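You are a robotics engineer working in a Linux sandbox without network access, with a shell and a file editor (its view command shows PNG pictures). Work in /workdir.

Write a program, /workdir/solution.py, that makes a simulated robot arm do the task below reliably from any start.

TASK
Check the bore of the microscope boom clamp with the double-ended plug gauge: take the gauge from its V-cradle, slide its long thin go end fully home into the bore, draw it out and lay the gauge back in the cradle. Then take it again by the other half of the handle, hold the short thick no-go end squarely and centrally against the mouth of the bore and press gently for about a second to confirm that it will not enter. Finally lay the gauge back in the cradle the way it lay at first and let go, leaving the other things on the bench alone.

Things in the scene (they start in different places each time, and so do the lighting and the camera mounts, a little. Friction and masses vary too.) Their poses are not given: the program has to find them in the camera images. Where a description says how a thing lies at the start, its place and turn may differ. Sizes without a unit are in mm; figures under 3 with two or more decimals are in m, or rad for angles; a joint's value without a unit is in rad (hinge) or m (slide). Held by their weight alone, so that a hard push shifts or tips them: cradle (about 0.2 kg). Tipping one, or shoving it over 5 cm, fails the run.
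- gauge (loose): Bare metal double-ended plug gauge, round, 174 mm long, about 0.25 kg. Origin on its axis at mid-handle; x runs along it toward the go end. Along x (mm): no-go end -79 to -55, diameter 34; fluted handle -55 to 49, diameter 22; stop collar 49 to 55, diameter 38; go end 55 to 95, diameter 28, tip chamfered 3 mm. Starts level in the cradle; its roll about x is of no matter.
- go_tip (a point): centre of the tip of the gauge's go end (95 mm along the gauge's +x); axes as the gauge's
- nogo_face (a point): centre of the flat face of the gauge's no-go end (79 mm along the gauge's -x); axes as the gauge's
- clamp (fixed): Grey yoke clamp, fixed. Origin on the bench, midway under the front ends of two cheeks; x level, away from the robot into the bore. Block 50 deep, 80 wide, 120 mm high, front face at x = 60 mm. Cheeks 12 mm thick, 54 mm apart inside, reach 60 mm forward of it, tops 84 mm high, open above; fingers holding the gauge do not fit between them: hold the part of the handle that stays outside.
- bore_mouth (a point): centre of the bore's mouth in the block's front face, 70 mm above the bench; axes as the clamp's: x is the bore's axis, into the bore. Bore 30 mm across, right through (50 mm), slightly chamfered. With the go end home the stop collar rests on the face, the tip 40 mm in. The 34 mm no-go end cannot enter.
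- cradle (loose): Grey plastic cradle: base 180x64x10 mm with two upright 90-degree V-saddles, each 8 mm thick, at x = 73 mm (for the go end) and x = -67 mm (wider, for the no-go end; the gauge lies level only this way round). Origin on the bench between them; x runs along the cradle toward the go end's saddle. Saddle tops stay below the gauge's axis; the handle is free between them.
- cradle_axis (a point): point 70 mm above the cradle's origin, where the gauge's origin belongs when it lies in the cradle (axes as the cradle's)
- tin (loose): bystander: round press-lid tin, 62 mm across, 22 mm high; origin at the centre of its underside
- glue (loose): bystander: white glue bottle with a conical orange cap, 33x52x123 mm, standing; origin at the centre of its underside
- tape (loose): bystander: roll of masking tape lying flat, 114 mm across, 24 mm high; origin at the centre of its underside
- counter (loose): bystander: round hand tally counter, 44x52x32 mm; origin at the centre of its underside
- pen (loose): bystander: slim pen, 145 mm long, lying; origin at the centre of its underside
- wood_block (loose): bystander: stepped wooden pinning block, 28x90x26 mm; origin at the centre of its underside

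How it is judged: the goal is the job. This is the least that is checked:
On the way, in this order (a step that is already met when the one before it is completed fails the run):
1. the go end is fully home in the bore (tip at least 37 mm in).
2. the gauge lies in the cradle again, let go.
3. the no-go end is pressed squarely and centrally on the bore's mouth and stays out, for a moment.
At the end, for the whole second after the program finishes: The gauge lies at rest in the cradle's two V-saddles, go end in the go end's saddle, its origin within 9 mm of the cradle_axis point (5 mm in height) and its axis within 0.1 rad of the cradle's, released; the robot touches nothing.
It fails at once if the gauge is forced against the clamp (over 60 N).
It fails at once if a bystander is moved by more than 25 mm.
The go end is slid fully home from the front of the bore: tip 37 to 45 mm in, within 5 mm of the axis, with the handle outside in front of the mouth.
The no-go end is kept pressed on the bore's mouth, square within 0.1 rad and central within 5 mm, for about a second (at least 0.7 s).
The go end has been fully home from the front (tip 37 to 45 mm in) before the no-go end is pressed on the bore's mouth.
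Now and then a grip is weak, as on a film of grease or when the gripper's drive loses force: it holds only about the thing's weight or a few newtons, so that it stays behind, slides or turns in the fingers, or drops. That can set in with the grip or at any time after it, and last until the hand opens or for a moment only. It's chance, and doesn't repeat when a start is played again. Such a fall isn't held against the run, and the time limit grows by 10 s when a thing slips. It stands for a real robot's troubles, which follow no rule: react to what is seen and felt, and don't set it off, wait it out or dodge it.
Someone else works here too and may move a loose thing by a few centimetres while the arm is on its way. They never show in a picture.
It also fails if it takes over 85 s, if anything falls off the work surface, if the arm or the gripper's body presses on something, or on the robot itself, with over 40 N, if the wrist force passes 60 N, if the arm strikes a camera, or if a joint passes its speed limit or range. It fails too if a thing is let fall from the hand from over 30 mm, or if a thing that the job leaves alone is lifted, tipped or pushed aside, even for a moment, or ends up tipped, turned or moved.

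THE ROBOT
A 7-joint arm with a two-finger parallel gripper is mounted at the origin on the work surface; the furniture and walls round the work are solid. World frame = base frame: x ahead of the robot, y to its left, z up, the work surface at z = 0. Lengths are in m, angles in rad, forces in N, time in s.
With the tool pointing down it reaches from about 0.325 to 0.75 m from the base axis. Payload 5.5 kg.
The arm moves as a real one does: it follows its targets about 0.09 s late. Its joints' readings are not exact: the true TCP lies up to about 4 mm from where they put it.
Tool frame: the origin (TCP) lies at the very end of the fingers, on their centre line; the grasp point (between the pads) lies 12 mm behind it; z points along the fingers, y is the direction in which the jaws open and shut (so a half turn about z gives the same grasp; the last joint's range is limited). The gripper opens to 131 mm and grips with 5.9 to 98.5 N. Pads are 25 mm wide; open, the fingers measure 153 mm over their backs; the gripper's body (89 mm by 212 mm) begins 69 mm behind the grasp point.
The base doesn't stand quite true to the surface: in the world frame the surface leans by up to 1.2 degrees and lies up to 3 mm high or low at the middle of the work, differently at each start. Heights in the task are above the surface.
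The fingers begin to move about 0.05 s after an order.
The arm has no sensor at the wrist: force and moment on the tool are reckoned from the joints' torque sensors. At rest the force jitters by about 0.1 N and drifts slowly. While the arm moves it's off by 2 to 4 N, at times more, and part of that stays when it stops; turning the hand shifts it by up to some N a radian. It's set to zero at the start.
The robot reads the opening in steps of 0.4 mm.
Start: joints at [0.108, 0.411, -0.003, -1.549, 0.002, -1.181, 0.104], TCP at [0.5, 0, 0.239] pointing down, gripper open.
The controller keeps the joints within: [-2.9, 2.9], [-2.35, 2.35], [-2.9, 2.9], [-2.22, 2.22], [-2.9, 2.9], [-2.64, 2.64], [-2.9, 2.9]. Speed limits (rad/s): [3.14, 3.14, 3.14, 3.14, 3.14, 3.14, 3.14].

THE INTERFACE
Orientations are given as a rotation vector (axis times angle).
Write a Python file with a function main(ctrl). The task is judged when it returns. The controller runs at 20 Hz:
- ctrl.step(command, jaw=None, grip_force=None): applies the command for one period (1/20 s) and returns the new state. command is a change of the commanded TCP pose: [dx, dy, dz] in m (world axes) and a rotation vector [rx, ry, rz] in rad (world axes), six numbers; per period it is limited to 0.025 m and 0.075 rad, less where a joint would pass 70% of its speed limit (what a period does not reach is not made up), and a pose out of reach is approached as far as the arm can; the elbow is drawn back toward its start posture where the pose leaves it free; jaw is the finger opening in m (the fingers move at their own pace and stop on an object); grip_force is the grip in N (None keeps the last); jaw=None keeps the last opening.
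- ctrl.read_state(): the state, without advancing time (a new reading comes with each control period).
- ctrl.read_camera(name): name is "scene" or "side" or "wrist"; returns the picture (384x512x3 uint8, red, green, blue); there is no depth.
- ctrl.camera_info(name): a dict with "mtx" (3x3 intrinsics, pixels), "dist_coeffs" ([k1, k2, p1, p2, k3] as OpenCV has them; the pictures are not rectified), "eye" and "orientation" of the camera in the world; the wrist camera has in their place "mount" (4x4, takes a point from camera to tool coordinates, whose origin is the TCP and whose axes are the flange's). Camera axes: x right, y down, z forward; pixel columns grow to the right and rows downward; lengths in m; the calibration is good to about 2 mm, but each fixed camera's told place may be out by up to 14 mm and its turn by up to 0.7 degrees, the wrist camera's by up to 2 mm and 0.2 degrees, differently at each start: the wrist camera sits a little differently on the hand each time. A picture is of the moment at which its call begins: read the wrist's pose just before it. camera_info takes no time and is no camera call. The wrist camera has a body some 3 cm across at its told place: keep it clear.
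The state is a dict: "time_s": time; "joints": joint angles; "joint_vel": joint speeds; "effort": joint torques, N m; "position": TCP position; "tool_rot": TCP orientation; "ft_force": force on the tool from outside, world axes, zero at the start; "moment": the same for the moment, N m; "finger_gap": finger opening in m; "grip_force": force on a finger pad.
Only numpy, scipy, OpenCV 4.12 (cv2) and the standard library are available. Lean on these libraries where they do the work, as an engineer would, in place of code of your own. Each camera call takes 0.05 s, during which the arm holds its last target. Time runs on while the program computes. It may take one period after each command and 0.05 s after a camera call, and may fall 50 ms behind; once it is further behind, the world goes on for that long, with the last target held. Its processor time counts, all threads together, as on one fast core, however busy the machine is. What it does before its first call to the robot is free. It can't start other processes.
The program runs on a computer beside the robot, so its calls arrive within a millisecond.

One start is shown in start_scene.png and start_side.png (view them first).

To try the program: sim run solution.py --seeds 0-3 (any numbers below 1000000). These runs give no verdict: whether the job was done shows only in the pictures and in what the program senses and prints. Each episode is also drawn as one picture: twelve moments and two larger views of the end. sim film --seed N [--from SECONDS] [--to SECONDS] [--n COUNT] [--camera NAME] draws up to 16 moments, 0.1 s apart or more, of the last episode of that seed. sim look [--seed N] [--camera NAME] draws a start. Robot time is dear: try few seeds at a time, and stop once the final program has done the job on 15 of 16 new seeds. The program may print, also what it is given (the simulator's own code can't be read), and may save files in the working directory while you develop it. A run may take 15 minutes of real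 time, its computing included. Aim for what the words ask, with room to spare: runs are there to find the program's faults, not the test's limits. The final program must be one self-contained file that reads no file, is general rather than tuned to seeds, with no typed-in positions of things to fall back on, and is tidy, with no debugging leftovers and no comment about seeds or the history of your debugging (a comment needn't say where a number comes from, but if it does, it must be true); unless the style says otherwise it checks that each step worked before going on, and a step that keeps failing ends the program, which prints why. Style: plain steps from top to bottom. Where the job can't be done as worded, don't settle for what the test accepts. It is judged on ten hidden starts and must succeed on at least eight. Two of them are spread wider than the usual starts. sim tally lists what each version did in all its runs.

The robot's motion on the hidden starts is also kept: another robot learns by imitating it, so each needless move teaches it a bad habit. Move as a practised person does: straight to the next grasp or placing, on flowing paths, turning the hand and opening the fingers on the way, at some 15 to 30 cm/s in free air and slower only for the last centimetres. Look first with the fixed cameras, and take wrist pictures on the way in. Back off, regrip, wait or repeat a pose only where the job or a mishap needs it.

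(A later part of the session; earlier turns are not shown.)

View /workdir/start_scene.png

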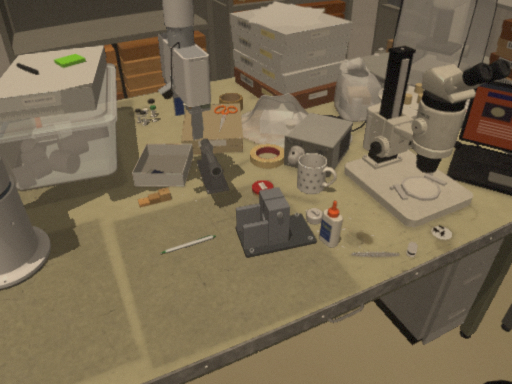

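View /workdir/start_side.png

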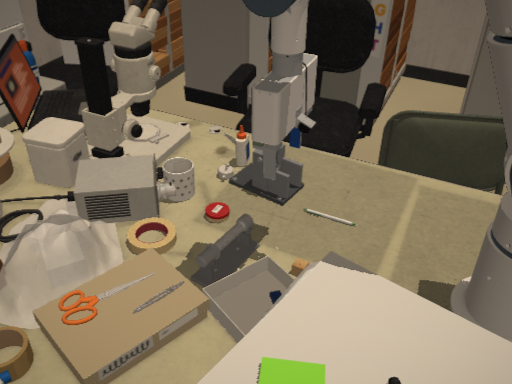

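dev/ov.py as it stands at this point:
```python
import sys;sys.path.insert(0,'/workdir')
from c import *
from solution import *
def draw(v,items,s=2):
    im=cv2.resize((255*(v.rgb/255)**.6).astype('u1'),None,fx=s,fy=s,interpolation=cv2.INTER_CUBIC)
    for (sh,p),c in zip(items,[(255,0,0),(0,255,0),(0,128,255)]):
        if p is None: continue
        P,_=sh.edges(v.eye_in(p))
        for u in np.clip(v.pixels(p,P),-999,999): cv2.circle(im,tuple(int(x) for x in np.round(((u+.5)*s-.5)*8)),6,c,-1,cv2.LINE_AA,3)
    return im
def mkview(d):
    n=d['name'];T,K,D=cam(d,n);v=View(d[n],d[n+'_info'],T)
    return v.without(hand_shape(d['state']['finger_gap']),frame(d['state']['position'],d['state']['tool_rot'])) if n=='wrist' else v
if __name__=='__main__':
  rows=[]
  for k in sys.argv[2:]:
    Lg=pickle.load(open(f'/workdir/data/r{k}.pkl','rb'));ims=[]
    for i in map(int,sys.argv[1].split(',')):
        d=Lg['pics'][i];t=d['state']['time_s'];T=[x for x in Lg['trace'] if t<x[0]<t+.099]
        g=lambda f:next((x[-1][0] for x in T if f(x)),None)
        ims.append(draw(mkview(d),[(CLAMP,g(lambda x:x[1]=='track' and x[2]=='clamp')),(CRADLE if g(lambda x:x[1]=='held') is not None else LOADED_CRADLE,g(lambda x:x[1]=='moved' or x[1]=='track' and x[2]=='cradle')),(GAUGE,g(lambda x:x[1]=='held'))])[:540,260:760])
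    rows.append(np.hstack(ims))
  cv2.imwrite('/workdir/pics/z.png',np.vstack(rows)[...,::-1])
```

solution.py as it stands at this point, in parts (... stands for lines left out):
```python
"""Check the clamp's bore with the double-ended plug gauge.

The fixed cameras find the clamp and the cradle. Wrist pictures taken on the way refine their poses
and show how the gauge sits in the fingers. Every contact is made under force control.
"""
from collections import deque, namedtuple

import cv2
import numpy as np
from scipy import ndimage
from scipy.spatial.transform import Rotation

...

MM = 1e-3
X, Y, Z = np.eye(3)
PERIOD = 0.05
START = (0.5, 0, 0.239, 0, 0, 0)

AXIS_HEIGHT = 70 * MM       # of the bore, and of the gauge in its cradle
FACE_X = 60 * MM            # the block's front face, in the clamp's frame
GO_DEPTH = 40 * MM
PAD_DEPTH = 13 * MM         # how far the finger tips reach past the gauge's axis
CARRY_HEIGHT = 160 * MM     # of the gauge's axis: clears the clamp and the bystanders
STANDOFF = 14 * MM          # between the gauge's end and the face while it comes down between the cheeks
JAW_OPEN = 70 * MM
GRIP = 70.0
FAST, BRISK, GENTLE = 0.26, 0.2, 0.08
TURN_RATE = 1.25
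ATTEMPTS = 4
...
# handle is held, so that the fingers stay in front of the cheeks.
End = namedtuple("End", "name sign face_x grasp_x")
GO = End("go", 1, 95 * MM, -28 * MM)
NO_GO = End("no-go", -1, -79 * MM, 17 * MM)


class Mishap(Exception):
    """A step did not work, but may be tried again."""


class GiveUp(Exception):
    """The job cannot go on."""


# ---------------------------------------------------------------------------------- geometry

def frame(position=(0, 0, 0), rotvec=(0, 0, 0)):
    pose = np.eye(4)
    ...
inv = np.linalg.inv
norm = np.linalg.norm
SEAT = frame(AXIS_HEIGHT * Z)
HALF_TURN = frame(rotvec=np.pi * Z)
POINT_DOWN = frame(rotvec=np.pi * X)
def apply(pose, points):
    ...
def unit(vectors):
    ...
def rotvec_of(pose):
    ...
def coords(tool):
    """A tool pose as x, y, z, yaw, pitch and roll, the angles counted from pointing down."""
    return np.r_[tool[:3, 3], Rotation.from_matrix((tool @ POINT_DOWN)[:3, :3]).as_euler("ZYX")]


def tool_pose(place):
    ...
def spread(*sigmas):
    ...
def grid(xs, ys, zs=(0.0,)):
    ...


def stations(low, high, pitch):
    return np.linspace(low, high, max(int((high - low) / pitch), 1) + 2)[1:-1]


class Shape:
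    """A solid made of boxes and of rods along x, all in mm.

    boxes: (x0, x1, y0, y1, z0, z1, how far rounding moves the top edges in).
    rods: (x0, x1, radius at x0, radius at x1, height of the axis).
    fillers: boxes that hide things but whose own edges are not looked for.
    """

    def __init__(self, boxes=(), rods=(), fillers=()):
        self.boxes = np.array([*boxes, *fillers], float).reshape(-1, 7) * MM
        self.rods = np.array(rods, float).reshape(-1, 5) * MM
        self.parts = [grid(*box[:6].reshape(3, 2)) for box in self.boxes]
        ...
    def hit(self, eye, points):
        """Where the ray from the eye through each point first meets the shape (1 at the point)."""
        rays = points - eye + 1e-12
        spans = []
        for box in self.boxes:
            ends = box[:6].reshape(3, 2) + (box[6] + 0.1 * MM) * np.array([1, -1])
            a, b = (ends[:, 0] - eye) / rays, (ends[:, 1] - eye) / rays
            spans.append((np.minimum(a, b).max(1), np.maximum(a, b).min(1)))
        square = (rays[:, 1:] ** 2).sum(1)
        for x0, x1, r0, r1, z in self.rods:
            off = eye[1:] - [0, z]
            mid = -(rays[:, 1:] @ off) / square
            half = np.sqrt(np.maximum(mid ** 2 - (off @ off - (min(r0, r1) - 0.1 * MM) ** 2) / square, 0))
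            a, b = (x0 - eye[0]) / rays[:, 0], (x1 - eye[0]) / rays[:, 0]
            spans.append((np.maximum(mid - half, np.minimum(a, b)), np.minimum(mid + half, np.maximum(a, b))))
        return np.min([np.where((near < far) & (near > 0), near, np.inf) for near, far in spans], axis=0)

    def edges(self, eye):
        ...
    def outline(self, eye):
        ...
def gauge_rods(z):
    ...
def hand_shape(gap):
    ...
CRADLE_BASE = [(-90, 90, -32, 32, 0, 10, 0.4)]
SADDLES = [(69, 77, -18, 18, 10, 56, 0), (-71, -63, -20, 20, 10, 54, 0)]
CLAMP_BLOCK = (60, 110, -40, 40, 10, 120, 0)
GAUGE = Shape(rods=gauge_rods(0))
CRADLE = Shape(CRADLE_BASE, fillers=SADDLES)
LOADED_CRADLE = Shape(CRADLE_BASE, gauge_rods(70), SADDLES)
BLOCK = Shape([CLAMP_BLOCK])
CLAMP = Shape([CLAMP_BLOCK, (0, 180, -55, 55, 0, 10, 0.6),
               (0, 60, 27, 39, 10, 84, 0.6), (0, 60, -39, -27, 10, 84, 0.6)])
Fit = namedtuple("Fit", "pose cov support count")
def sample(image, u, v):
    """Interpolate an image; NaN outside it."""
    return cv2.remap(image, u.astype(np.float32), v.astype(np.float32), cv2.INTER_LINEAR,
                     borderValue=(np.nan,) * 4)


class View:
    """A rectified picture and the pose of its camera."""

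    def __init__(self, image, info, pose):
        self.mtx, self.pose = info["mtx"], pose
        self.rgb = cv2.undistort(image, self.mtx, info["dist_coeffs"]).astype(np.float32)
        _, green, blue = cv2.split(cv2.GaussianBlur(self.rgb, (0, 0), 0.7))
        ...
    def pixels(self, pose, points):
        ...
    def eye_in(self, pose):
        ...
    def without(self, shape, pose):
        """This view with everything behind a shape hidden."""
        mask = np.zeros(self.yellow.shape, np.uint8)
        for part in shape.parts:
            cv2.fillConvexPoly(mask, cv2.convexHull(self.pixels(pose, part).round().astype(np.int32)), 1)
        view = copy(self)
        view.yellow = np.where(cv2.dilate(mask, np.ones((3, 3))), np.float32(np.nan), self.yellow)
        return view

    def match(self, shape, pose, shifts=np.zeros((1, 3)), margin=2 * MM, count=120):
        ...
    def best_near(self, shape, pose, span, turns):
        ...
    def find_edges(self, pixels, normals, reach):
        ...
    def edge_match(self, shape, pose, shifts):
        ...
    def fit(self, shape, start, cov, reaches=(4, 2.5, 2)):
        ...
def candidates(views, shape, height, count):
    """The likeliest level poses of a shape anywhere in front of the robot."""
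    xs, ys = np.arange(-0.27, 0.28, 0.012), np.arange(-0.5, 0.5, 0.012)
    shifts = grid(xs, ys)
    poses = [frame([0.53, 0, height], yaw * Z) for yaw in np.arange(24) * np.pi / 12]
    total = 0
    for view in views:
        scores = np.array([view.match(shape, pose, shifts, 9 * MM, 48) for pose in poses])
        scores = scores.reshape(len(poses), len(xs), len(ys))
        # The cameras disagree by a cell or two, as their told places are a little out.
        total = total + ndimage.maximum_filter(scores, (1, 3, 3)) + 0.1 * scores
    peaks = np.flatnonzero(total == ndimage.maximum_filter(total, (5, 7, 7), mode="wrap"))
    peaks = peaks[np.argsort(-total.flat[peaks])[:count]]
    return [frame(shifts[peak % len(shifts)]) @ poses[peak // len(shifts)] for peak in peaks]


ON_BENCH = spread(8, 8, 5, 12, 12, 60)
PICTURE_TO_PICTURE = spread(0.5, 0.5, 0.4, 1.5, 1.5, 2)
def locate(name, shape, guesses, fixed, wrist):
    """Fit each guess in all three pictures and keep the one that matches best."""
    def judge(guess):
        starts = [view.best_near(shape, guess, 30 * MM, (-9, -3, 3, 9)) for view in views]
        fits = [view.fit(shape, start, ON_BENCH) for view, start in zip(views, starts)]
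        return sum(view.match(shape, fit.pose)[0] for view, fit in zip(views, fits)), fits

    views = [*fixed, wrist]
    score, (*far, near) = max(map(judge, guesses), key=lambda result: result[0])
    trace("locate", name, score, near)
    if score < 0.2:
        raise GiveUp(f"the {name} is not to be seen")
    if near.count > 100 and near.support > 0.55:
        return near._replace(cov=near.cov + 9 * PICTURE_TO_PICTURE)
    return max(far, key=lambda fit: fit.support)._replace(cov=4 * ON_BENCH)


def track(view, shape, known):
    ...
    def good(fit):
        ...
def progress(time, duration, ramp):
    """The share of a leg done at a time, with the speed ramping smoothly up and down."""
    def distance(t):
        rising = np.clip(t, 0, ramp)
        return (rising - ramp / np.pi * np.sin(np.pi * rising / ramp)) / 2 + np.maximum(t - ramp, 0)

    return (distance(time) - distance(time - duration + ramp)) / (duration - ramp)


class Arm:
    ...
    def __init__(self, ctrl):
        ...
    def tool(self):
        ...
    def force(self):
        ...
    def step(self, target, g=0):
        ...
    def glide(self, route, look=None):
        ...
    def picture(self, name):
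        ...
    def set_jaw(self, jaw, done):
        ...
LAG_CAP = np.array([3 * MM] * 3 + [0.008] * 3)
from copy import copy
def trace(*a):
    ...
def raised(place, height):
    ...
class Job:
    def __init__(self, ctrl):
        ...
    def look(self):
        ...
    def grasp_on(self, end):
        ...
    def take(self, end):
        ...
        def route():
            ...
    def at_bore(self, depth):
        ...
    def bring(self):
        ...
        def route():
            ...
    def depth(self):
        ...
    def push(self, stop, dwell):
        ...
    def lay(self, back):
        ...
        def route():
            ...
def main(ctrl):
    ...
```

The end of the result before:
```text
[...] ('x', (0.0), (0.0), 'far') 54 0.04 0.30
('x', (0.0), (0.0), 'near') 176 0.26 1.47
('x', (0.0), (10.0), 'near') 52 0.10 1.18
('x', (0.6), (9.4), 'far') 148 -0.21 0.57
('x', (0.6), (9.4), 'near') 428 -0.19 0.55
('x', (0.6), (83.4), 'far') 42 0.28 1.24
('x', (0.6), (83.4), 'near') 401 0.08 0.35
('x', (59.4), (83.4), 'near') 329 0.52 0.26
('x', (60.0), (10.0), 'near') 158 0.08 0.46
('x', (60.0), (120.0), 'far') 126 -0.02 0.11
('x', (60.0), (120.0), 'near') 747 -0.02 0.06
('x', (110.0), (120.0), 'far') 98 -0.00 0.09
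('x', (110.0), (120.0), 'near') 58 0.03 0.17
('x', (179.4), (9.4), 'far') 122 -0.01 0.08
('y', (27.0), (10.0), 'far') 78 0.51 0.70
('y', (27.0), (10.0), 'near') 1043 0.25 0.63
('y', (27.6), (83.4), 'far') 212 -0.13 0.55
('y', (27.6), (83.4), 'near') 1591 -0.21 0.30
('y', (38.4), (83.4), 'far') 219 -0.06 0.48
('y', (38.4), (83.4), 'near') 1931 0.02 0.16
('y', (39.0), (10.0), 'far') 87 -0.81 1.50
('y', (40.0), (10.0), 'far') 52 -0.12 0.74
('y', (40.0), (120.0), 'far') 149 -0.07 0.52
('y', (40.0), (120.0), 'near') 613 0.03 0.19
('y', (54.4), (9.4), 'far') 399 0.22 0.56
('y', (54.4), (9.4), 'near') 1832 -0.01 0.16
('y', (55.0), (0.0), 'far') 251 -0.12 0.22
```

```bash
cd /workdir; cp solution.py dev/old1.py; cat > solution.py <<'E'
"""Check the clamp's bore with the double-ended plug gauge.

The fixed cameras find the clamp and the cradle. Wrist pictures taken on the way refine their poses
and show how the gauge sits in the fingers. Contacts are made by feel. After any mishap the gauge
goes back into its cradle, and the check that was cut short starts again from there.
"""
from collections import deque, namedtuple
from copy import copy
from itertools import product

import cv2
import numpy as np
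from numpy.linalg import inv, norm
from scipy import ndimage
from scipy.spatial.transform import Rotation

cv2.setNumThreads(1)

MM = 1e-3
X, Y, Z = np.eye(3)
PERIOD = 0.05
START = (0.5, 0, 0.239, 0, 0, 0)    # the arm's commanded pose at the start, as coords()

AXIS_HEIGHT = 70 * MM       # of the bore, and of the gauge in its cradle
FACE_X = 60 * MM            # the block's front face, in the clamp's frame
GO_DEPTH = 40 * MM
PAD_DEPTH = 13 * MM         # how far the finger tips reach past the gauge's axis
CLEAR_HEIGHT = 140 * MM     # anything carried above this passes over the clamp and the bystanders
STANDOFF = 14 * MM          # from the gauge's end to the face while it moves up or down between the cheeks
JAW_OPEN = 66 * MM
FIRM_GRIP, LOOSE_GRIP, PRESS = 70.0, 6.0, 10.0                  # N
FAST, BRISK, CAREFUL, SLOW = 0.27, 0.2, 0.15, 0.08              # m/s
TURN_RATE = 1.4                                                 # rad/s
SLIP_ANGLE, SLIP_SLIDE = 0.04, 6 * MM
ATTEMPTS = 5

# An end of the gauge: which way it points along the gauge's x, where its face and its saddle are,
# and where the handle is held to use it, so that the fingers stay in front of the cheeks.
End = namedtuple("End", "name sign face_x saddle_x grasp_x")
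GO = End("go", 1, 95 * MM, 73 * MM, -28 * MM)
NO_GO = End("no-go", -1, -79 * MM, -67 * MM, 14 * MM)


class Mishap(Exception):
    """A step did not work, but may be tried again."""


class GiveUp(Exception):
    """The job cannot go on."""


def trace(*a):
    pass


# ---------------------------------------------------------------------------------- geometry

def frame(position=(0, 0, 0), rotvec=(0, 0, 0)):
    pose = np.eye(4)
    pose[:3, :3] = cv2.Rodrigues(np.array(rotvec, float))[0]
    pose[:3, 3] = position
    return pose


SEAT = frame(AXIS_HEIGHT * Z)
MOUTH = frame([FACE_X, 0, AXIS_HEIGHT])
HALF_TURN = frame(rotvec=np.pi * Z)
POINT_DOWN = frame(rotvec=np.pi * X)


def apply(pose, points):
    return points @ pose[:3, :3].T + pose[:3, 3]


def unit(vectors):
    return vectors / (norm(vectors, axis=-1, keepdims=True) + 1e-12)


def rotvec_of(pose):
    return Rotation.from_matrix(pose[:3, :3]).as_rotvec()


def pitched(angle, x):
    """A turn about the y axis through the point at x; a positive angle lowers the +x side."""
    return frame(x * X, angle * Y) @ frame(-x * X)


def coords(tool):
    """A tool pose as x, y, z, yaw, pitch and roll, the angles counted from pointing down."""
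    return np.r_[tool[:3, 3], Rotation.from_matrix((tool @ POINT_DOWN)[:3, :3]).as_euler("ZYX")]


def tool_pose(place):
    return frame(place[:3], Rotation.from_euler("ZYX", place[3:]).as_rotvec()) @ POINT_DOWN


def shifted(place, shift):
    return place + np.r_[shift, 0, 0, 0]


def raised(place, height):
    return shifted(place, max(height - place[2], 0) * Z)


def spread(*sigmas, about=0.0):
    """A pose covariance from three deviations in mm and three in mrad, turning about the point at x = about."""
    root = np.diag(sigmas) * 1e-3
    root[:3, 3:] = np.cross(about * X, root[3:, 3:]).T
    return root @ root.T


def grid(xs, ys, zs=(0.0,)):
    return np.stack(np.meshgrid(xs, ys, zs, indexing="ij"), -1).reshape(-1, 3)


def stations(low, high, pitch):
    return np.linspace(low, high, max(int((high - low) / pitch), 1) + 2)[1:-1]


def thinned(points, directions, count):
    pick = np.linspace(0, len(points) - 1, count).astype(int)
    return points[pick], directions[pick]


class Shape:
    """A solid made of boxes and of rods along x, all in mm.

    boxes: (x0, x1, y0, y1, z0, z1, how far rounding moves the top edges in).
    rods: (x0, x1, radius at x0, radius at x1, height of the axis).
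    fillers: boxes that hide things but whose own edges are not looked for.
    """

    def __init__(self, boxes=(), rods=(), fillers=()):
        self.boxes = np.array([*boxes, *fillers], float).reshape(-1, 7) * MM
        self.rods = np.array(rods, float).reshape(-1, 5) * MM
        self.parts = [grid(*box[:6].reshape(3, 2)) for box in self.boxes]
        points, tangents = [np.empty((0, 3))], [np.empty((0, 3))]
        for box, axis in product(self.boxes[:len(boxes)], range(3)):
            ends = box[:6].reshape(3, 2)
            edge = grid(*(stations(*ends[i], 4 * MM) if i == axis else ends[i] for i in range(3)))
            rounded = (edge[:, [2]] == box[5]) & (np.arange(3) != axis)
            points.append(edge - box[6] * rounded * np.sign(edge - ends.mean(1)))
            tangents.append(np.tile(np.eye(3)[axis], (len(edge), 1)))
        turn = np.linspace(0, 2 * np.pi, 28, endpoint=False)
        radial = np.c_[0 * turn, np.cos(turn), np.sin(turn)]
        for x0, x1, r0, r1, z in self.rods:
            self.parts.append(np.vstack([[x0, 0, z] + r0 * radial, [x1, 0, z] + r1 * radial]))
            points.append(self.parts[-1])
            tangents.append(np.tile(np.cross(X, radial), (2, 1)))
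        self.points, self.tangents = np.vstack(points), np.vstack(tangents)
        self.spine = np.array([(x, z, r0) for x0, x1, r0, r1, z in self.rods if r0 == r1
                               for x in stations(x0, x1, 3 * MM)]).reshape(-1, 3)

    def distance(self, points):
        """From the nearest of the points to the nearest box."""
        low, high = self.boxes[:, None, 0:6:2], self.boxes[:, None, 1:6:2]
        return norm(points - np.clip(points, low, high), axis=2).min()

    def hit(self, eye, points):
        """Where the ray from the eye through each point first meets the shape (1 at the point)."""
        rays = points - eye + 1e-12
        spans = []
        for box in self.boxes:
            ends = box[:6].reshape(3, 2) + (box[6] + 0.1 * MM) * np.array([1, -1])
            a, b = (ends[:, 0] - eye) / rays, (ends[:, 1] - eye) / rays
            spans.append((np.minimum(a, b).max(1), np.maximum(a, b).min(1)))
        square = (rays[:, 1:] ** 2).sum(1)
        for x0, x1, r0, r1, z in self.rods:
            off = eye[1:] - [0, z]
            mid = -(rays[:, 1:] @ off) / square
            half = np.sqrt(np.maximum(mid ** 2 - (off @ off - (min(r0, r1) - 0.1 * MM) ** 2) / square, 0))
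            a, b = (x0 - eye[0]) / rays[:, 0], (x1 - eye[0]) / rays[:, 0]
            spans.append((np.maximum(mid - half, np.minimum(a, b)), np.minimum(mid + half, np.maximum(a, b))))
        return np.min([np.where((near < far) & (near > 0), near, np.inf) for near, far in spans], axis=0)

    def edges(self, eye):
        """The edge points that the eye sees, the direction across the edge at each, and which
        of them lie on the silhouette (there the direction points outward)."""
        points, tangents = [self.points], [self.tangents]
        x, z, r = self.spine.T
        toward = np.arctan2(eye[2] - z, eye[1])
        graze = np.arccos(np.minimum(r / np.hypot(eye[1], eye[2] - z), 1))
        for turn in (toward + graze, toward - graze):
            points.append(np.c_[x, r * np.cos(turn), z + r * np.sin(turn)])
            tangents.append(np.tile(X, (len(x), 1)))
        points, tangents = np.vstack(points), np.vstack(tangents)
        across = np.cross(unit(points - eye), tangents)
        seen = (self.hit(eye, points) > 0.998) & (norm(across, axis=1) > 0.35)
        points, across = points[seen], unit(across[seen])
        left, right = (np.isinf(self.hit(eye, points + side * MM * across)) for side in (0.4, -0.4))
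        return points, np.where(left[:, None], across, -across), left | right


def gauge_rods(z):
    return [(-79, -55, 17, 17, z), (-55, 49, 11, 11, z), (49, 55, 19, 19, z),
            (55, 92, 14, 14, z), (92, 95, 14, 11, z)]


def hand_shape(gap):
    """What the hand hides from the wrist camera, in the tool frame."""
    half = gap / 2 / MM
    return Shape(fillers=[(-13, 13, half, half + 12, -75, 0, 0), (-13, 13, -half - 12, -half, -75, 0, 0),
                          (-100, 25, -150, 150, -130, -81, 0)])


CRADLE_BASE = [(-90, 90, -32, 32, 0, 10, 0.4)]
SADDLES = [(69, 77, -18, 18, 10, 56, 0), (-71, -63, -20, 20, 10, 54, 0)]
CLAMP_BLOCK = (60, 110, -40, 40, 10, 120, 0)
GAUGE = Shape(rods=gauge_rods(0))
CRADLE = Shape(CRADLE_BASE, fillers=SADDLES)
LOADED_CRADLE = Shape(CRADLE_BASE, gauge_rods(70), SADDLES)
BLOCK = Shape([CLAMP_BLOCK])
CLAMP = Shape([CLAMP_BLOCK, (0, 180, -55, 55, 0, 10, 0.5),
               (0, 60.3, 27, 39, 10, 84, 0.5), (0, 60.3, -39, -27, 10, 84, 0.5)])
NARROW_JAW = 42 * MM
HAND_POINTS = MM * np.vstack([      # fingers (at the narrow opening), body and camera, in the tool frame
    grid((-13, 0, 13), (-33, -21, 21, 33), np.arange(-80, 1, 10)),
    grid(np.linspace(-45, 45, 9), np.linspace(-106, 106, 19), (-81, -105, -130)),
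    grid((65, 100), (-10, 25), (-165,))])


# ------------------------------------------------------------------------------------ vision

# A pose with its covariance (in its own axes), the number of its edge points that were not
# hidden, and the share of those that lay on an edge of the picture.
Estimate = namedtuple("Estimate", "pose cov count support", defaults=(0, 0.0))

ON_BENCH = spread(8, 8, 5, 12, 12, 60)
PICTURE_TO_PICTURE = spread(1.5, 1.5, 0.6, 1.5, 1.5, 4)
RANDOM = np.random.default_rng(0)


def sample(image, u, v):
    """Interpolate an image; NaN outside it."""
    return cv2.remap(image, u.astype(np.float32, copy=False), v.astype(np.float32, copy=False),
                     cv2.INTER_LINEAR, borderValue=(np.nan,) * 4)


class View:
    """A rectified picture and the pose of its camera."""

    def __init__(self, image, info, pose):
        self.mtx, self.pose = info["mtx"], pose
        self.rgb = cv2.undistort(image, self.mtx, info["dist_coeffs"]).astype(np.float32)
        _, green, blue = cv2.split(cv2.GaussianBlur(self.rgb, (0, 0), 0.7))
        # The bench is yellower than the grey parts, in light and shadow alike. NaN means hidden.
        self.yellow = (green - blue) / (green + blue + 10)
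        self.tone = np.log(green + 20)

    def pixels(self, pose, points):
        image = apply(inv(self.pose) @ pose, points) @ self.mtx.T
        return image[:, :2] / np.maximum(image[:, 2:], 0.01)

    def lookup(self, poses, points, *images):
        """The images' values at the points, one row for each of the poses."""
        cameras = (self.mtx @ inv(self.pose)[:3] @ poses).astype(np.float32)
        points = np.c_[points, np.ones(len(points))].astype(np.float32)
        u, v, w = (cameras[:, i] @ points.T for i in range(3))
        return [sample(image, u / w, v / w) for image in images]

    def edges(self, shape, pose):
        return shape.edges(apply(inv(pose), self.pose[:3, 3]))

    def without(self, shape, pose):
        """This view with everything behind a shape hidden."""
        mask = np.zeros(self.yellow.shape, np.uint8)
        for part in shape.parts:
            cv2.fillConvexPoly(mask, cv2.convexHull(self.pixels(pose, part).round().astype(np.int32)), 1)
        view = copy(self)
        view.yellow = np.where(cv2.dilate(mask, np.ones((3, 3))), np.float32(np.nan), self.yellow)
        return view

    def outline_match(self, shape, pose, shifts=np.zeros((1, 3)), margin=2 * MM, count=120):
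        """For each shift of the pose, how well the silhouette has grey inside and bench outside.

        A perfect match scores 0.6, bare bench -0.4, and what is hidden counts for nothing.
        """
        points, across, rim = self.edges(shape, pose)
        points, outward = thinned(points[rim], across[rim], count)
        poses = np.tile(pose, (len(shifts), 1, 1))
        poses[:, :3, 3] += shifts
        (outside,), (inside,) = (self.lookup(poses, points + side * outward, self.yellow)
                                 for side in (margin, -margin))
        return np.nansum(np.clip((outside - inside) / 0.06, -0.5, 1) - 0.4, axis=1) / count

    def edge_match(self, points, across, poses, blur=0.0):
        """For each pose, the contrast across the edges, taken over a pixel or the blur (in m) each way."""
        pixel = norm((poses[0] - self.pose)[:3, 3]) / self.mtx[0, 0]
        step = max(blur, 1.1 * pixel) * across
        (tone_a, yellow_a), (tone_b, yellow_b) = (self.lookup(poses, points + side, self.tone, self.yellow)
                                                  for side in (step, -step))
        contrast = np.sqrt((tone_a - tone_b) ** 2 + 64 * (yellow_a - yellow_b) ** 2)
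        return np.nansum(contrast / (contrast + 0.2) - 0.3, axis=1) / len(points)

    def best_near(self, shape, pose, span, turns):
        """The best silhouette match among level shifts and turns (in degrees) of a pose."""
        steps = np.arange(-span, span + MM, 5 * MM)
        shifts = grid(steps, steps)
        poses = [frame(pose[:3, 3], turn * Z) @ frame(rotvec=rotvec_of(pose)) for turn in np.radians(turns)]
        scores = np.array([self.outline_match(shape, turned, shifts, 4 * MM, 60) for turned in poses])
        i, j = np.unravel_index(scores.argmax(), scores.shape)
        return frame(shifts[j]) @ poses[i]

    def find_edges(self, pixels, normals, rim, reach):
        """How far along each normal the likeliest edge lies, and how plain it is (NaN if not usable)."""
        steps = np.arange(-reach - 2, reach + 2.1, 0.5)
        u, v = (pixels[:, [i]] + normals[:, [i]] * steps for i in range(2))
        rgb = sum(sample(self.rgb, u + t * normals[:, [1]], v - t * normals[:, [0]]) for t in (-1, 0, 1))
        yellow = sample(self.yellow, u, v)
        change = rgb[:, 5:-1] + rgb[:, 4:-2] - rgb[:, 2:-4] - rgb[:, 1:-5]
        # Against the bench only the change of hue counts: shading on a rounded rim would shift the edge.
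        rows = np.arange(len(u))
        grey = unit(rgb[rows, np.nan_to_num(yellow, nan=1).argmin(1)])[:, None]
        on_bench = np.abs(yellow[:, -1] - yellow[:, 0]) > 0.045
        slope = np.where(on_bench[:, None], 6 * norm(np.cross(change, grey), axis=2), norm(change, axis=2))
        before, here, after = slope[:, :-2], slope[:, 1:-1], slope[:, 2:]
        contrast = here / (norm(rgb[:, 4:-4], axis=2) + 100)
        colour = np.minimum(np.abs(yellow[:, 8:] - yellow[:, :-8]) / 0.05, 1)
        plain = contrast / (contrast + 0.15) * (1 + colour)
        unusable = np.isnan(plain[:, plain.shape[1] // 2]) | (on_bench & ~rim)
        plain = np.nan_to_num(plain) * ((here >= before) & (here > after) & (contrast > 0.04))
        at = steps[4:-4] + 0.25 * (after - before) / np.maximum(2 * here - before - after, 1e-6)
        best = rows, (plain * np.exp(-0.5 * (steps[4:-4] / reach) ** 2)).argmax(1)
        return np.where(plain[best] > 0, at[best], 0), np.where(unusable, np.nan, plain[best])

    def measure(self, edges, pose, reach):
        """Each edge point's offset in pixels, its plainness, and its derivative by a change of pose."""
        points, across, rim = edges
        pixels = self.pixels(pose, points)
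        motion = (self.pixels(pose, points + 0.1 * MM * across) - pixels) / (0.1 * MM)
        offset, plain = self.find_edges(pixels, unit(motion), rim, reach)
        jacobian = np.c_[across, np.cross(points, across)] * norm(motion, axis=1)[:, None]
        return np.c_[offset, plain, jacobian][np.isfinite(plain)]


def search(views, shape, prior, tries):
    """The change of pose that best matches the edges, by sampling the prior ever more narrowly."""
    edges = [thinned(*view.edges(shape, prior.pose)[:2], 110) for view in views]
    root = np.linalg.cholesky(prior.cov)
    size = np.sqrt(prior.cov.diagonal()[:3].max())
    best = np.zeros((1, 6))
    for scale, keep in ((1.2, 20), (0.4, 8), (0.12, 1)):
        draws = np.vstack([best, RANDOM.choice(best, tries) + scale * RANDOM.standard_normal((tries, 6))])
        deltas = draws @ root.T
        moves = np.tile(np.eye(4), (len(deltas), 1, 1))
        moves[:, :3, :3], moves[:, :3, 3] = Rotation.from_rotvec(deltas[:, 3:]).as_matrix(), deltas[:, :3]
        poses = prior.pose @ moves
        scores = sum(view.edge_match(*seen, poses, 0.35 * scale * size) for view, seen in zip(views, edges))
        best = draws[np.argsort(0.0005 * (draws ** 2).sum(1) - scores)[:keep]]
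    return root @ best[0]


def fit(views, shape, prior, tries=350):
    """Update an estimate by fitting the shape's edges to the pictures."""
    delta = search(views, shape, prior, tries) if tries else np.zeros(6)
    pose = prior.pose @ frame(delta[:3], delta[3:])
    edges = [view.edges(shape, pose) for view in views]
    for reach in (3, 2.5, 2):
        rows = np.vstack([view.measure(seen, pose, reach) for view, seen in zip(views, edges)])
        plain, jacobian = rows[:, 1], rows[:, 2:]
        target = rows[:, 0] + jacobian @ delta
        for scale in (reach / 2, reach / 3, reach / 3):
            weight = 0.5 * plain / (1 + ((target - jacobian @ delta) / scale) ** 2) ** 2
            information = inv(prior.cov) + jacobian.T @ (weight[:, None] * jacobian)
            delta = np.linalg.solve(information, jacobian.T @ (weight * target))
        pose = prior.pose @ frame(delta[:3], delta[3:])
    on_edge = (np.abs(target - jacobian @ delta) < 0.8) & (plain > 0)
    return Estimate(pose, inv(information), len(rows), on_edge.sum() / max(len(rows), 1))


def edge_score(views, shape, pose):
    return sum(view.edge_match(*view.edges(shape, pose)[:2], pose[None])[0] for view in views)


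def candidates(views, shape, height, count):
    """The likeliest level poses of a shape anywhere in front of the robot."""
    xs, ys = np.arange(-0.27, 0.28, 0.012), np.arange(-0.5, 0.5, 0.012)
    shifts = grid(xs, ys)
    poses = [frame([0.53, 0, height], yaw * Z) for yaw in np.arange(24) * np.pi / 12]
    total = 0
    for view in views:
        scores = np.array([view.outline_match(shape, pose, shifts, 9 * MM, 48) for pose in poses])
        scores = scores.reshape(len(poses), len(xs), len(ys))
        # The cameras disagree by a cell or two, as their told places are a little out.
        total = total + ndimage.maximum_filter(scores, (1, 3, 3)) + 0.1 * scores
    peaks = np.flatnonzero(total == ndimage.maximum_filter(total, (5, 7, 7), mode="wrap"))
    peaks = peaks[np.argsort(-total.flat[peaks])[:count]]
    return [frame(shifts[peak % len(shifts)]) @ poses[peak // len(shifts)] for peak in peaks]


def locate(name, shape, guesses, views):
    """Fit each guess to each of the views (the wrist's last) and keep the guess that matches best.

    Returns the estimate, and the poses at which the fixed cameras saw the thing.
    """
    def judge(guess):
        starts = [view.best_near(shape, guess, 30 * MM, (-9, -3, 3, 9)) for view in views]
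        fits = [fit([view], shape, Estimate(start, ON_BENCH), 0) for view, start in zip(views, starts)]
        return sum(view.outline_match(shape, found.pose)[0] for view, found in zip(views, fits)), fits

    score, (*far, near) = max(map(judge, guesses), key=lambda result: result[0])
    trace("locate", name, score, near)
    if score < 0.2:
        raise GiveUp(f"the {name} is not to be seen")
    if near.count > 150 and near.support > 0.6:
        best = near._replace(cov=near.cov + spread(2, 2, 3, 5, 5, 15))
    else:
        best = max(far, key=lambda found: found.support)._replace(cov=2 * ON_BENCH)
    return best, [found.pose for found in far]


def follow(view, shape, known, min_count):
    """Update an estimate from a wrist picture, if that shows enough of the thing."""
    found = fit([view], shape, known._replace(cov=known.cov + PICTURE_TO_PICTURE))
    trace("track", "clamp" if shape is CLAMP else "cradle", found)
    return found if found.count >= min_count and found.support > 0.6 else known


def look_around(view, shape, known):
    """The estimate, or a loose one in its place if the silhouette matches clearly better nearby."""
    guess = view.best_near(shape, known.pose, 70 * MM, (-20, -10, 0, 10, 20))
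    if np.abs(inv(known.pose) @ guess - np.eye(4)).max() < 6 * MM:
        return known
    moved = fit([view], shape, Estimate(guess, spread(4, 4, 2, 4, 4, 60)))
    nudges = grid(*[np.arange(-3, 4) * MM] * 2)
    here, there = (view.outline_match(shape, pose, nudges).max() for pose in (known.pose, moved.pose))
    if moved.count > 30 and moved.support > 0.5 and there > max(here, 0) + 0.06:
        trace("moved", moved)
        return moved._replace(cov=moved.cov + spread(2, 2, 2, 4, 4, 15))
    return known


# ------------------------------------------------------------------------------------ motion

def progress(time, duration, ramp):
    """The share of a leg done at a time, with the speed ramping smoothly up and down."""
    def distance(t):
        rising = np.clip(t, 0, ramp)
        return (rising - ramp / np.pi * np.sin(np.pi * rising / ramp)) / 2 + np.maximum(t - ramp, 0)

    return (distance(time) - distance(time - duration + ramp)) / (duration - ramp)


class Arm:
    """Steers the tool along targets given as coords(), and works the gripper and the cameras."""

    def __init__(self, ctrl):
        self.ctrl = ctrl
        self.state = ctrl.read_state()
        self.target = np.array(START)
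        self.sent = tool_pose(self.target)
        self.jaw, self.grip = JAW_OPEN, FIRM_GRIP
        self.forces = deque([self.state["ft_force"]], maxlen=4)

    @property
    def tool(self):
        return frame(self.state["position"], self.state["tool_rot"])

    @property
    def recent_force(self):
        return np.mean(self.forces, axis=0)

    def step(self, target):
        wanted = tool_pose(target)
        shift, turn = (wanted - self.sent)[:3, 3], rotvec_of(wanted @ inv(self.sent))
        share = min(1, 0.025 / (norm(shift) + 1e-9), 0.075 / (norm(turn) + 1e-9))
        self.sent = frame(self.sent[:3, 3] + share * shift, share * turn) @ frame(rotvec=rotvec_of(self.sent))
        self.state = self.ctrl.step(share * np.r_[shift, turn], jaw=self.jaw, grip_force=self.grip)
        self.target = target
        self.forces.append(self.state["ft_force"])

    def glide(self, route, look=None, feel=None):
        """Flow through the (place, speed) legs that route() lists, rounding the corners.

        feel() is called every period, look() at each corner and just before the end; what they learn
        may change the route on the way.
        """
        start, rest_force = self.target, self.recent_force
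        places, speeds = map(np.array, zip(*route()))
        legs = np.diff([start, *places], axis=0)
        cruise = np.maximum(norm(legs[:, :3], axis=1) / speeds, norm(legs[:, 3:], axis=1) / TURN_RATE)
        ramps = np.minimum(0.4, np.sqrt(0.4 * cruise) + 0.02)
        durations = np.maximum(cruise, ramps) + ramps
        overlaps = np.minimum(ramps[:-1], ramps[1:])
        begins = np.r_[0, np.cumsum(durations[:-1] - overlaps)]
        end = begins[-1] + durations[-1]
        moments = deque([*(begins[1:] + 0.6 * overlaps), end - 0.15] if look else [])
        time = lag = 0.0
        while time < end or lag > MM:
            change = np.array([place for place, _ in route()]) - places
            lag = max(norm(change[-1, :3]), 0.12 * norm(change[-1, 3:]))
            places += min(0.5, 8 * MM / (lag + 1e-9)) * change
            if lag < 10 * MM or time < begins[-1]:      # the last leg waits for a goal that has moved
                time += PERIOD
            self.step(start + progress(time - begins, durations, ramps) @ np.diff([start, *places], axis=0))
            if norm(self.state["ft_force"] - rest_force) > 25:
                self.step(coords(self.tool))
                raise Mishap("the hand met something on its way")
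            if feel:
                feel()
            if moments and time >= moments[0]:
                moments.popleft()
                look()

    def picture(self, name):
        info = self.ctrl.camera_info(name)
        self.state = self.ctrl.read_state()
        pose = self.tool @ info["mount"] if name == "wrist" else frame(info["eye"], info["orientation"])
        view = View(self.ctrl.read_camera(name), info, pose)
        return view.without(hand_shape(self.state["finger_gap"]), self.tool) if name == "wrist" else view

    def close_fingers(self):
        """Grip, and say whether the fingers stopped on something as thick as the handle."""
        self.jaw, self.grip = 0.0, FIRM_GRIP
        last_gap = np.inf
        for count in range(16):
            self.step(self.target)
            gap = self.state["finger_gap"]
            if self.state["grip_force"] > 0.8 * FIRM_GRIP or count > 2 and gap > last_gap - 0.2 * MM:
                break
            last_gap = gap
        return self.on_handle()

    def open_fingers(self, jaw=JAW_OPEN):
        self.jaw, self.grip = jaw, FIRM_GRIP
        for _ in range(16):
            self.step(self.target)
            if self.state["finger_gap"] > 32 * MM:
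                return
        raise GiveUp("the fingers do not open")

    def on_handle(self):
        return 17 * MM < self.state["finger_gap"] < 26 * MM

    def grip_is_weak(self):
        return self.state["grip_force"] < 0.8 * self.grip


# --------------------------------------------------------------------------------------- job

def grasp(end, x):
    """The tool's pose on the gauge's handle at x, with the wrist camera over the given end."""
    return frame([x, 0, -PAD_DEPTH], (end.sign < 0) * np.pi * Z) @ POINT_DOWN


class Job:
    """What is known of the clamp, the cradle and the gauge, and the steps that are done with them."""

    def __init__(self, ctrl):
        self.arm = Arm(ctrl)
        views = [self.arm.picture(name) for name in ("scene", "side", "wrist")]
        self.clamp, self.clamp_from_afar = locate("clamp", CLAMP, candidates(views[:2], CLAMP, 0, 2), views)
        guesses = candidates(views[:2], LOADED_CRADLE, 0, 2)
        self.cradle, _ = locate("cradle", LOADED_CRADLE, [*guesses, guesses[0] @ HALF_TURN], views)
        self.bore_felt = False      # once it is, pictures no longer change the clamp's pose
        self.offset = 0.0           # of the gauge along the cradle, while it lies there
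        self.stray = None           # estimate of the gauge while it lies anywhere else
        self.held = None            # pose of the gauge in the tool frame, while it is in the fingers
        self.end = GO               # the end under the wrist camera
        self.slipped = False

    # What is known

    def seated_gauge(self):
        return self.cradle.pose @ SEAT @ frame(self.offset * X)

    def held_at(self):
        """Where along the gauge the pads are."""
        return apply(inv(self.held), -PAD_DEPTH * Z)[0]

    def droop(self):
        """By how much the gauge has turned in the fingers, go end down."""
        return np.arcsin(self.held[2, 0])

    def tip(self):
        """The middle of the working end's face, from the bore's mouth, in the clamp's axes."""
        return apply(inv(self.clamp.pose @ MOUTH) @ self.arm.tool @ self.held, self.end.face_x * X)

    def at_bore(self, depth):
        """The place of the tool that puts the working end on the bore's axis, at this depth."""
        gauge = frame(depth * X, (self.end.sign < 0) * np.pi * Z) @ frame(-self.end.face_x * X)
        return coords(self.clamp.pose @ MOUTH @ gauge @ inv(self.held))

    def in_bore(self):
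        return self.tip()[0] > -STANDOFF + 2 * MM and norm(self.tip()[1:]) < 25 * MM

    def carry_height(self):
        corners = apply(self.held, np.vstack(GAUGE.parts))
        return CLEAR_HEIGHT + max(corners[:, 2].max(), 0)

    # Looking and feeling

    def all_views(self):
        """All three pictures, with the fixed cameras put right by where they saw the clamp."""
        views = [self.arm.picture(name) for name in ("scene", "side", "wrist")]
        for view, seen in zip(views, self.clamp_from_afar):
            view.pose = frame(((self.clamp.pose - seen) @ MOUTH)[:3, 3]) @ view.pose
        return [view.without(hand_shape(self.arm.state["finger_gap"]), self.arm.tool) if 0 else view
                for view in views]

    def watch_cradle(self):
        """Update the cradle and the gauge in it; say whether the gauge is seen to lie there."""
        view = self.arm.picture("wrist")
        before = self.cradle.pose
        self.cradle = look_around(view, LOADED_CRADLE, self.cradle)
        if norm((self.cradle.pose - before)[:3, 3]) > 20 * MM and self.arm.tool[2, 3] < AXIS_HEIGHT + 25 * MM:
            raise Mishap("the cradle was moved from under the hand")
        self.cradle = follow(view.without(GAUGE, self.seated_gauge()), CRADLE, self.cradle, 40)
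        gauge = fit([view], GAUGE, Estimate(self.seated_gauge(), spread(4, 1, 0.7, 1, 4, 6)))
        trace("seat", inv(self.cradle.pose @ SEAT) @ gauge.pose, gauge)
        if gauge.count < 60 or gauge.support < 0.45:
            return False
        self.offset = (inv(self.cradle.pose) @ gauge.pose)[0, 3]
        return True

    def watch_held(self):
        """Update how the gauge sits in the fingers; return the wrist view of everything else."""
        view = self.arm.picture("wrist")
        tool, x = self.arm.tool, self.held_at()
        views = [view.without(BLOCK, self.clamp.pose) if self.tip()[0] > 0 and self.in_bore() else view]
        free = fit(views, GAUGE, Estimate(tool @ self.held, spread(3, 0.7, 0.5, 1, 60, 6, about=x)), 500)
        change = inv(tool @ self.held) @ free.pose
        trace("held", inv(tool) @ free.pose, self.held, free)
        if free.support < 0.4 or abs(rotvec_of(change)[1]) > SLIP_ANGLE or abs(change[0, 3]) > SLIP_SLIDE:
            self.slipped = True
            raise Mishap("the gauge moved in the fingers")
        start = tool @ self.held @ frame(change[0, 3] * X)
        self.held = inv(tool) @ fit(views, GAUGE, Estimate(start, spread(2, 0.5, 0.1, 1, 1, 4, about=x)), 0).pose
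        return view.without(GAUGE, tool @ self.held)

    def watch_way_to_clamp(self):
        view = self.watch_held()
        if not self.bore_felt:
            self.clamp = follow(view, CLAMP, look_around(view, CLAMP, self.clamp), 90)

    def watch_way_to_cradle(self):
        view = self.watch_held()
        self.cradle = follow(view, CRADLE, look_around(view, CRADLE, self.cradle), 40)

    def feel_grip(self):
        if not self.arm.on_handle() or self.arm.grip_is_weak():
            self.slipped = True
            raise Mishap("the grip gave way")

    def feel_return(self):
        """On the way back a weak grip matters only while the bore can still bear the gauge."""
        if not self.arm.on_handle() or self.in_bore() and self.tip()[0] > 25 * MM:
            self.feel_grip()

    # Moves

    def travel(self, goal, height, speed, look, feel=None, first=()):
        """Go to goal() over an arc at the given height, or straight if it is right there."""
        start = first[-1][0] if first else self.arm.target
        away = goal() - start
        hop = norm(away[:2]) > 25 * MM or abs(away[3]) > 0.2
        rise = [(raised(start, height), BRISK)] if hop and start[2] < height - MM else []
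        self.arm.glide(lambda: [*first, *rise, *[(raised(goal(), height), FAST)] * int(hop), (goal(), speed)],
                       look, feel)

    def take(self, end):
        """Take the gauge from the cradle by the half of the handle away from the given end."""
        def goal():
            return coords(self.seated_gauge() @ grasp(end, end.grasp_x))

        def look():
            seen.append(self.watch_cradle())
            if len(seen) > 1 and not any(seen[-2:]):
                self.stray = Estimate(self.seated_gauge(), ON_BENCH)
                raise Mishap("the gauge does not lie in its cradle")

        seen = []
        near = norm((goal() - self.arm.target)[:2]) < 80 * MM
        self.travel(goal, 115 * MM if near else CLEAR_HEIGHT + 10 * MM, CAREFUL, look)
        gripped = self.arm.close_fingers()
        if not gripped or self.arm.grip_is_weak():
            self.arm.open_fingers()
            self.stray = None if gripped else Estimate(self.seated_gauge(), ON_BENCH)
            raise Mishap("no firm grip on the handle")
        self.watch_cradle()
        self.held, self.end, self.slipped = inv(self.arm.tool) @ self.seated_gauge(), end, False
        trace("grasp", self.held)

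    def bring_to_mouth(self):
        self.travel(lambda: self.at_bore(-STANDOFF), self.carry_height(), CAREFUL,
                    self.watch_way_to_clamp, self.feel_grip)

    def push(self, stop, dwell):
        """Advance along the bore's axis until the gauge has borne on something for the dwell.

        Up to the mouth the tip is steered onto the axis; from there on it yields to side forces.
        Returns where the tip was when it last moved freely.
        """
        arm, axes = self.arm, self.clamp.pose[:3, :3]
        depth, aside, rest_force = -STANDOFF, np.zeros(3), arm.recent_force
        free_tip, bearing = self.tip(), []
        for _ in range(round(8 / PERIOD)):
            tip = self.tip()
            if tip[0] < -5 * MM and norm(arm.state["ft_force"] - rest_force) < 4:
                rest_force = arm.recent_force
                aside -= 0.25 * tip * (Y + Z)
            force = (arm.state["ft_force"] - rest_force) @ axes
            aside += 0.08 * MM * (force - np.clip(force, -1.5, 1.5)) * (Y + Z)
            speed = np.clip(5 * (stop - depth), 0.018, 0.04 if depth < 6 * MM else 0.07)
            depth += PERIOD * (min(speed, 2.5 * MM * (PRESS + force[0])) if force[0] < -3 else speed)
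            trace("push", depth, tip, force, aside)
            if norm(force) < 4:
                free_tip = tip
            bearing = [*bearing, tip[0]] if force[0] < -0.5 * PRESS else []
            # Short of the stop, the chamfers get a while to guide the tip in.
            periods = round((dwell if tip[0] > stop - 3 * MM else 1.5) / PERIOD)
            if len(bearing) >= periods and bearing[-1] - bearing[-periods] < MM:
                return free_tip
            if tip[0] > stop + 5 * MM:
                break
            arm.step(shifted(self.at_bore(depth), axes @ aside))
            self.feel_grip()
        self.slipped = True
        raise Mishap("the gauge met no firm stop")

    def slide_home(self):
        free_tip = self.push(GO_DEPTH, 0.15)
        self.watch_held()
        depth = self.tip()[0]
        if depth < GO_DEPTH - 3 * MM:
            self.clamp = self.clamp._replace(cov=spread(3, 3, 4, 8, 8, 20))
            raise Mishap(f"the go end stopped {depth / MM:.0f} mm into the bore")
        self.clamp = self.clamp._replace(pose=self.clamp.pose @ frame(free_tip * (Y + Z)))
        self.bore_felt = True
        print(f"go end home, {depth / MM:.1f} mm in")

    def press_on_mouth(self):
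        self.push(0.0, 1.1)
        self.watch_held()
        tip = self.tip()
        if abs(tip[0]) > 4 * MM or norm(tip[1:]) > 3.5 * MM:
            raise Mishap("the no-go end was not on the middle of the mouth")
        print(f"no-go end stays out, {norm(tip[1:]) / MM:.1f} mm off centre")

    def lay_in_cradle(self):
        """Draw the gauge clear of the clamp, carry it to the cradle, set it down and let go."""
        arm = self.arm
        droop = self.droop()
        tilted = abs(droop) > SLIP_ANGLE
        saddle_x = (GO if droop > 0 else NO_GO).saddle_x

        def goal(angle, lift):
            """Gauge at an angle with its lower end over its saddle, hand upright."""
            gauge = self.cradle.pose @ SEAT @ frame((lift + 12 * MM * angle ** 2) * Z) @ pitched(angle, saddle_x)
            return coords(gauge @ pitched(-angle, self.held_at()) @ inv(self.held @ pitched(-self.droop(), self.held_at())))

        out = []
        if self.in_bore():
            back = (self.tip()[0] + STANDOFF + 3 * MM) * self.clamp.pose[:3, 0]
            out = [(shifted(arm.target, -back), SLOW)]
        self.travel(lambda: goal(droop, 8 * MM if tilted else 4 * MM), self.carry_height(), CAREFUL,
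                    self.watch_way_to_cradle, self.feel_return, out)
        if tilted:      # a loose grip lets the saddle turn the gauge level as the hand comes down
            arm.grip = LOOSE_GRIP
            arm.glide(lambda: [(goal(droop / 2, 2 * MM), SLOW), (goal(0, 3 * MM), SLOW)])
        rest_force, lowest = arm.recent_force, goal(0, -5 * MM)[2]
        while arm.target[2] > lowest and (arm.state["ft_force"] - rest_force)[2] < 3.5:
            arm.step(shifted(arm.target, -0.7 * MM * Z))
        trace("down", (inv(self.cradle.pose @ SEAT) @ arm.tool @ self.held)[:3, 3], arm.state["ft_force"] - rest_force)
        arm.open_fingers()
        self.held, self.offset = None, 0.0

    def stand_clear(self):
        """Raise the hand and check that the gauge lies properly in the cradle."""
        above = raised(self.arm.target, CLEAR_HEIGHT)
        self.arm.glide(lambda: [(above, BRISK)])
        if not self.watch_cradle() or abs(self.offset) > 6 * MM:
            self.stray = Estimate(self.seated_gauge(), ON_BENCH)
            raise Mishap("the gauge does not lie properly in its cradle")

    # Putting things right

    def review_hold(self):
        """After a slip, find out how the gauge sits in the fingers now, if it still does."""
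        arm = self.arm
        if arm.on_handle() and self.in_bore() and self.tip()[0] > 25 * MM:
            arm.open_fingers(NARROW_JAW)    # the bore bears the gauge while the grip is renewed
            arm.close_fingers()
        for _ in range(3):
            arm.step(arm.target)
        if arm.on_handle():
            views, x = self.all_views(), self.held_at()
            if self.in_bore() and self.tip()[0] > 0:
                views = [view.without(BLOCK, self.clamp.pose) for view in views]
            level = arm.tool @ self.held @ pitched(-self.droop(), x)
            priors = [Estimate(level @ pitched(angle, x), spread(8, 0.7, 3, 1, 70, 6, about=x))
                      for angle in np.arange(-1.2, 1.3, 0.15)]
            found = max((fit(views, GAUGE, prior) for prior in priors),
                        key=lambda found: edge_score(views, GAUGE, found.pose))
            trace("review", inv(arm.tool) @ found.pose, found)
            self.held, self.slipped = inv(arm.tool) @ found.pose, False
        if not arm.on_handle():
            self.held, self.stray = None, Estimate(arm.tool @ self.held, ON_BENCH)
            arm.open_fingers()

    def find_gauge(self):
        """Look for a gauge that is not in the fingers, from above where it was last."""
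        above = np.r_[self.arm.target[:2], START[2], self.arm.target[3], 0, 0]
        self.arm.glide(lambda: [(above, BRISK)])
        views = self.all_views()
        bare = [view.without(CLAMP, self.clamp.pose).without(CRADLE, self.cradle.pose) for view in views]
        priors = [Estimate(self.cradle.pose @ SEAT, spread(8, 2, 2, 1, 15, 15)),
                  Estimate(self.clamp.pose @ MOUTH @ frame(-60 * MM * X), spread(8, 2, 3, 1, 40, 15))]
        for guess, turn, angle in product(candidates(bare, GAUGE, 22 * MM, 3), (np.eye(4), HALF_TURN), (-0.3, 0, 0.3)):
            pose = guess @ turn @ frame(abs(angle) * 70 * MM * Z, angle * Y)
            priors.append(Estimate(pose, spread(10, 8, 8, 1, 100, 90)))

        def score(found):
            return edge_score(views, GAUGE, found.pose) + sum(v.outline_match(GAUGE, found.pose)[0] for v in bare)

        fits = [fit(views, GAUGE, prior) for prior in priors]
        for f in fits:
            trace("cand", score(f), f)
        found = max(fits, key=score)
        if score(found) < 0.3:
            raise Mishap("the gauge is not to be seen")
        self.stray = found
        seat = inv(self.cradle.pose @ SEAT) @ found.pose
        if norm(seat[:3, 3]) < 6 * MM and norm(seat[:3, 0] - X) < 0.05:
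            self.stray, self.offset = None, seat[0, 3]

    def pick_up_stray(self):
        """Grip the gauge where it lies, as near its middle and as upright as the clamp and cradle allow."""
        arm = self.arm

        def tool_for(end, x, roll):
            gauge = self.stray.pose
            upright = np.arctan2(-gauge[2, 1], gauge[2, 2])
            return gauge @ frame(rotvec=(upright + roll) * X) @ grasp(end, x)

        def cost(end, x, roll):
            tool = tool_for(end, x, roll)
            points = np.vstack([apply(tool, HAND_POINTS - back * Z) for back in (0, 30 * MM, 60 * MM)])
            room = min(CLAMP.distance(apply(inv(self.clamp.pose), points)),
                       CRADLE.distance(apply(inv(self.cradle.pose), points)), 8 * MM)
            twist = abs(coords(tool)[3] - np.arctan2(tool[1, 3], tool[0, 3]))
            return (-room / MM + 2 * abs(roll) + 20 * abs(x - 7 * MM) + 10 * (twist > 2.6)
                    + 0.3 * abs(coords(tool)[3] - arm.target[3]))

        def goal():
            tool = tool_for(*choice)
            lowest = apply(inv(self.cradle.pose) @ tool, HAND_POINTS)[:, 2].min()
            return shifted(coords(tool), max(4 * MM - lowest, 0) * Z)

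        def look():
            view = arm.picture("wrist")
            found = fit([view], GAUGE, self.stray._replace(cov=spread(6, 6, 2, 1, 15, 50)), 800)
            trace("stray", found)
            if found.count < 60 or found.support < 0.4:
                raise Mishap("the gauge is not where it was seen")
            self.stray = found

        choice = min(product((GO, NO_GO), np.array([7, -12, -35, 30]) * MM, (0, -0.3, 0.3, -0.6, 0.6)),
                     key=lambda option: cost(*option))
        trace("choice", choice[0].name, choice[1], float(choice[2]), cost(*choice))
        arm.jaw = NARROW_JAW
        arm.glide(lambda: [(shifted(goal(), -0.11 * tool_for(*choice)[:3, 2]), FAST),
                           (shifted(goal(), -0.03 * tool_for(*choice)[:3, 2]), CAREFUL)], look)
        arm.glide(lambda: [(goal(), 0.04)])
        if not arm.close_fingers():
            arm.open_fingers()
            raise Mishap("the fingers missed the handle")
        end, x, roll = choice
        gauge = tool_for(end, x, roll) @ inv(grasp(end, x))
        self.held, self.end, self.slipped, self.stray = inv(arm.tool) @ gauge, end, False, None
        self.held[1, 3] = 0

    def put_back(self):
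        """Leave the gauge in its cradle and the fingers open, wherever the gauge is now."""
        for _ in range(ATTEMPTS):
            try:
                if self.held is not None and self.slipped:
                    self.review_hold()
                if self.stray:
                    self.find_gauge()
                if self.stray:
                    self.pick_up_stray()
                if self.held is not None:
                    self.lay_in_cradle()
                return
            except Mishap as mishap:
                print(f"while putting the gauge back: {mishap}")
        raise GiveUp("the gauge could not be put back in its cradle")

    def persist(self, name, *steps):
        """Do the steps in turn; after a mishap put the gauge back and start them again."""
        for _ in range(ATTEMPTS):
            try:
                for step in steps:
                    step()
                return
            except Mishap as mishap:
                print(f"during {name}: {mishap}")
                self.put_back()
        raise GiveUp(f"{name} failed {ATTEMPTS} times")


def main(ctrl):
    try:
        job = Job(ctrl)
        job.persist("the go check", lambda: job.take(GO), job.bring_to_mouth, job.slide_home)
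        job.put_back()
        job.persist("the no-go check", lambda: job.take(NO_GO), job.bring_to_mouth, job.press_on_mouth)
        job.put_back()
        job.persist("the last look", job.stand_clear)
        print("done: the gauge lies in its cradle")
    except GiveUp as reason:
        print(f"stopped: {reason}")
E
cd dev; sed -i 's/P,_=sh.edges(v.eye_in(p))/P=v.edges(sh,p)[0]/' ov.py
cat > rep.py <<'E'
# replay the vision on the old recordings
from ov import *
import solution as so, time
np.set_printoptions(precision=1,suppress=True,linewidth=220)
class C:
    def __init__(s,L): s.P=L['pics'];s.i=0
    def read_state(s): return s.P[min(s.i,len(s.P)-1)]['state']
    def camera_info(s,n): return s.P[s.i][n+'_info']
    def read_camera(s,n): s.i+=1;return s.P[s.i-1][n]
for k in sys.argv[1:]:
    Lg=pickle.load(open(f'/workdir/data/r{k}.pkl','rb'));T=[];so.trace=lambda *a:T.append(a)
    c=C(Lg);t=time.process_time();j=Job(c);print('==',k,'%.2f'%(time.process_time()-t));ts=[]
    for i in range(3,26):
        t=time.process_time()
        try:
            if i in(3,4,5,14,15,16,17,25):
                j.held=None;j.watch_cradle()
                if i in(5,17): j.held=inv(j.arm.tool)@j.seated_gauge();j.end=GO if i==5 else NO_GO
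            elif i in(6,7,8,18,19,20): j.watch_way_to_clamp()
            elif i in(9,21): j.watch_held()
            else: j.watch_way_to_cradle()
        except Mishap as e: print(i,e,end='; ')
        ts.append(int((time.process_time()-t)*1e3))
    print(ts)
    H=[t for t in T if t[0]=='held']
    print(' pitch',[int(Rot.from_matrix((inv(t[2])@t[1])[:3,:3]).as_rotvec()[1]*1e3) for t in H])
    print(' dx',np.array([(inv(t[2])@t[1])[0,3]*1e3 for t in H]));print(' su',[int(t[3][3]*100) for t in H])
    S=[t for t in T if t[0]=='seat'];print(' seat x',np.array([t[1][0,3]*1e3 for t in S]),[int(t[2][3]*100) for t in S])
    for n,pt in(('cradle',np.array([0,0,.07])),('clamp',np.array([.06,0,.07]))):
        S=[t[2] for t in T if t[0]=='track' and t[1]==n];P=np.array([apply(s[0],pt) for s in S])*1e3
        print(' ',n,'z',P[:,2]-70,[int(s[3]*100) for s in S],[s[2] for s in S])
        if n=='clamp': print('   y',P[:,1])
    print([t[1][0][:3,3]*1e3 for t in T if t[0]=='moved'])
E
OMP_NUM_THREADS=1 OPENBLAS_NUM_THREADS=1 python3 rep.py 0 1 2 3 6 7 11 12
```

```text
Traceback (most recent call last):
  File "/workdir/dev/rep.py", line 12, in <module>
    c=C(Lg);t=time.process_time();j=Job(c);print('==',k,'%.2f'%(time.process_time()-t));ts=[]
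                                    ~~~^^^
  File "/workdir/solution.py", line 552, in __init__
    self.clamp, self.clamp_from_afar = locate("clamp", CLAMP, candidates(views[:2], CLAMP, 0, 2), views)
                                       ~~~~~~^^^^^^^^^^^^^^^^^^^^^^^^^^^^^^^^^^^^^^^^^^^^^^^^^^^^^^^^^^^
  File "/workdir/solution.py", line 404, in locate
    raise GiveUp(f"the {name} is not to be seen")
solution.GiveUp: the clamp is not to be seen
```

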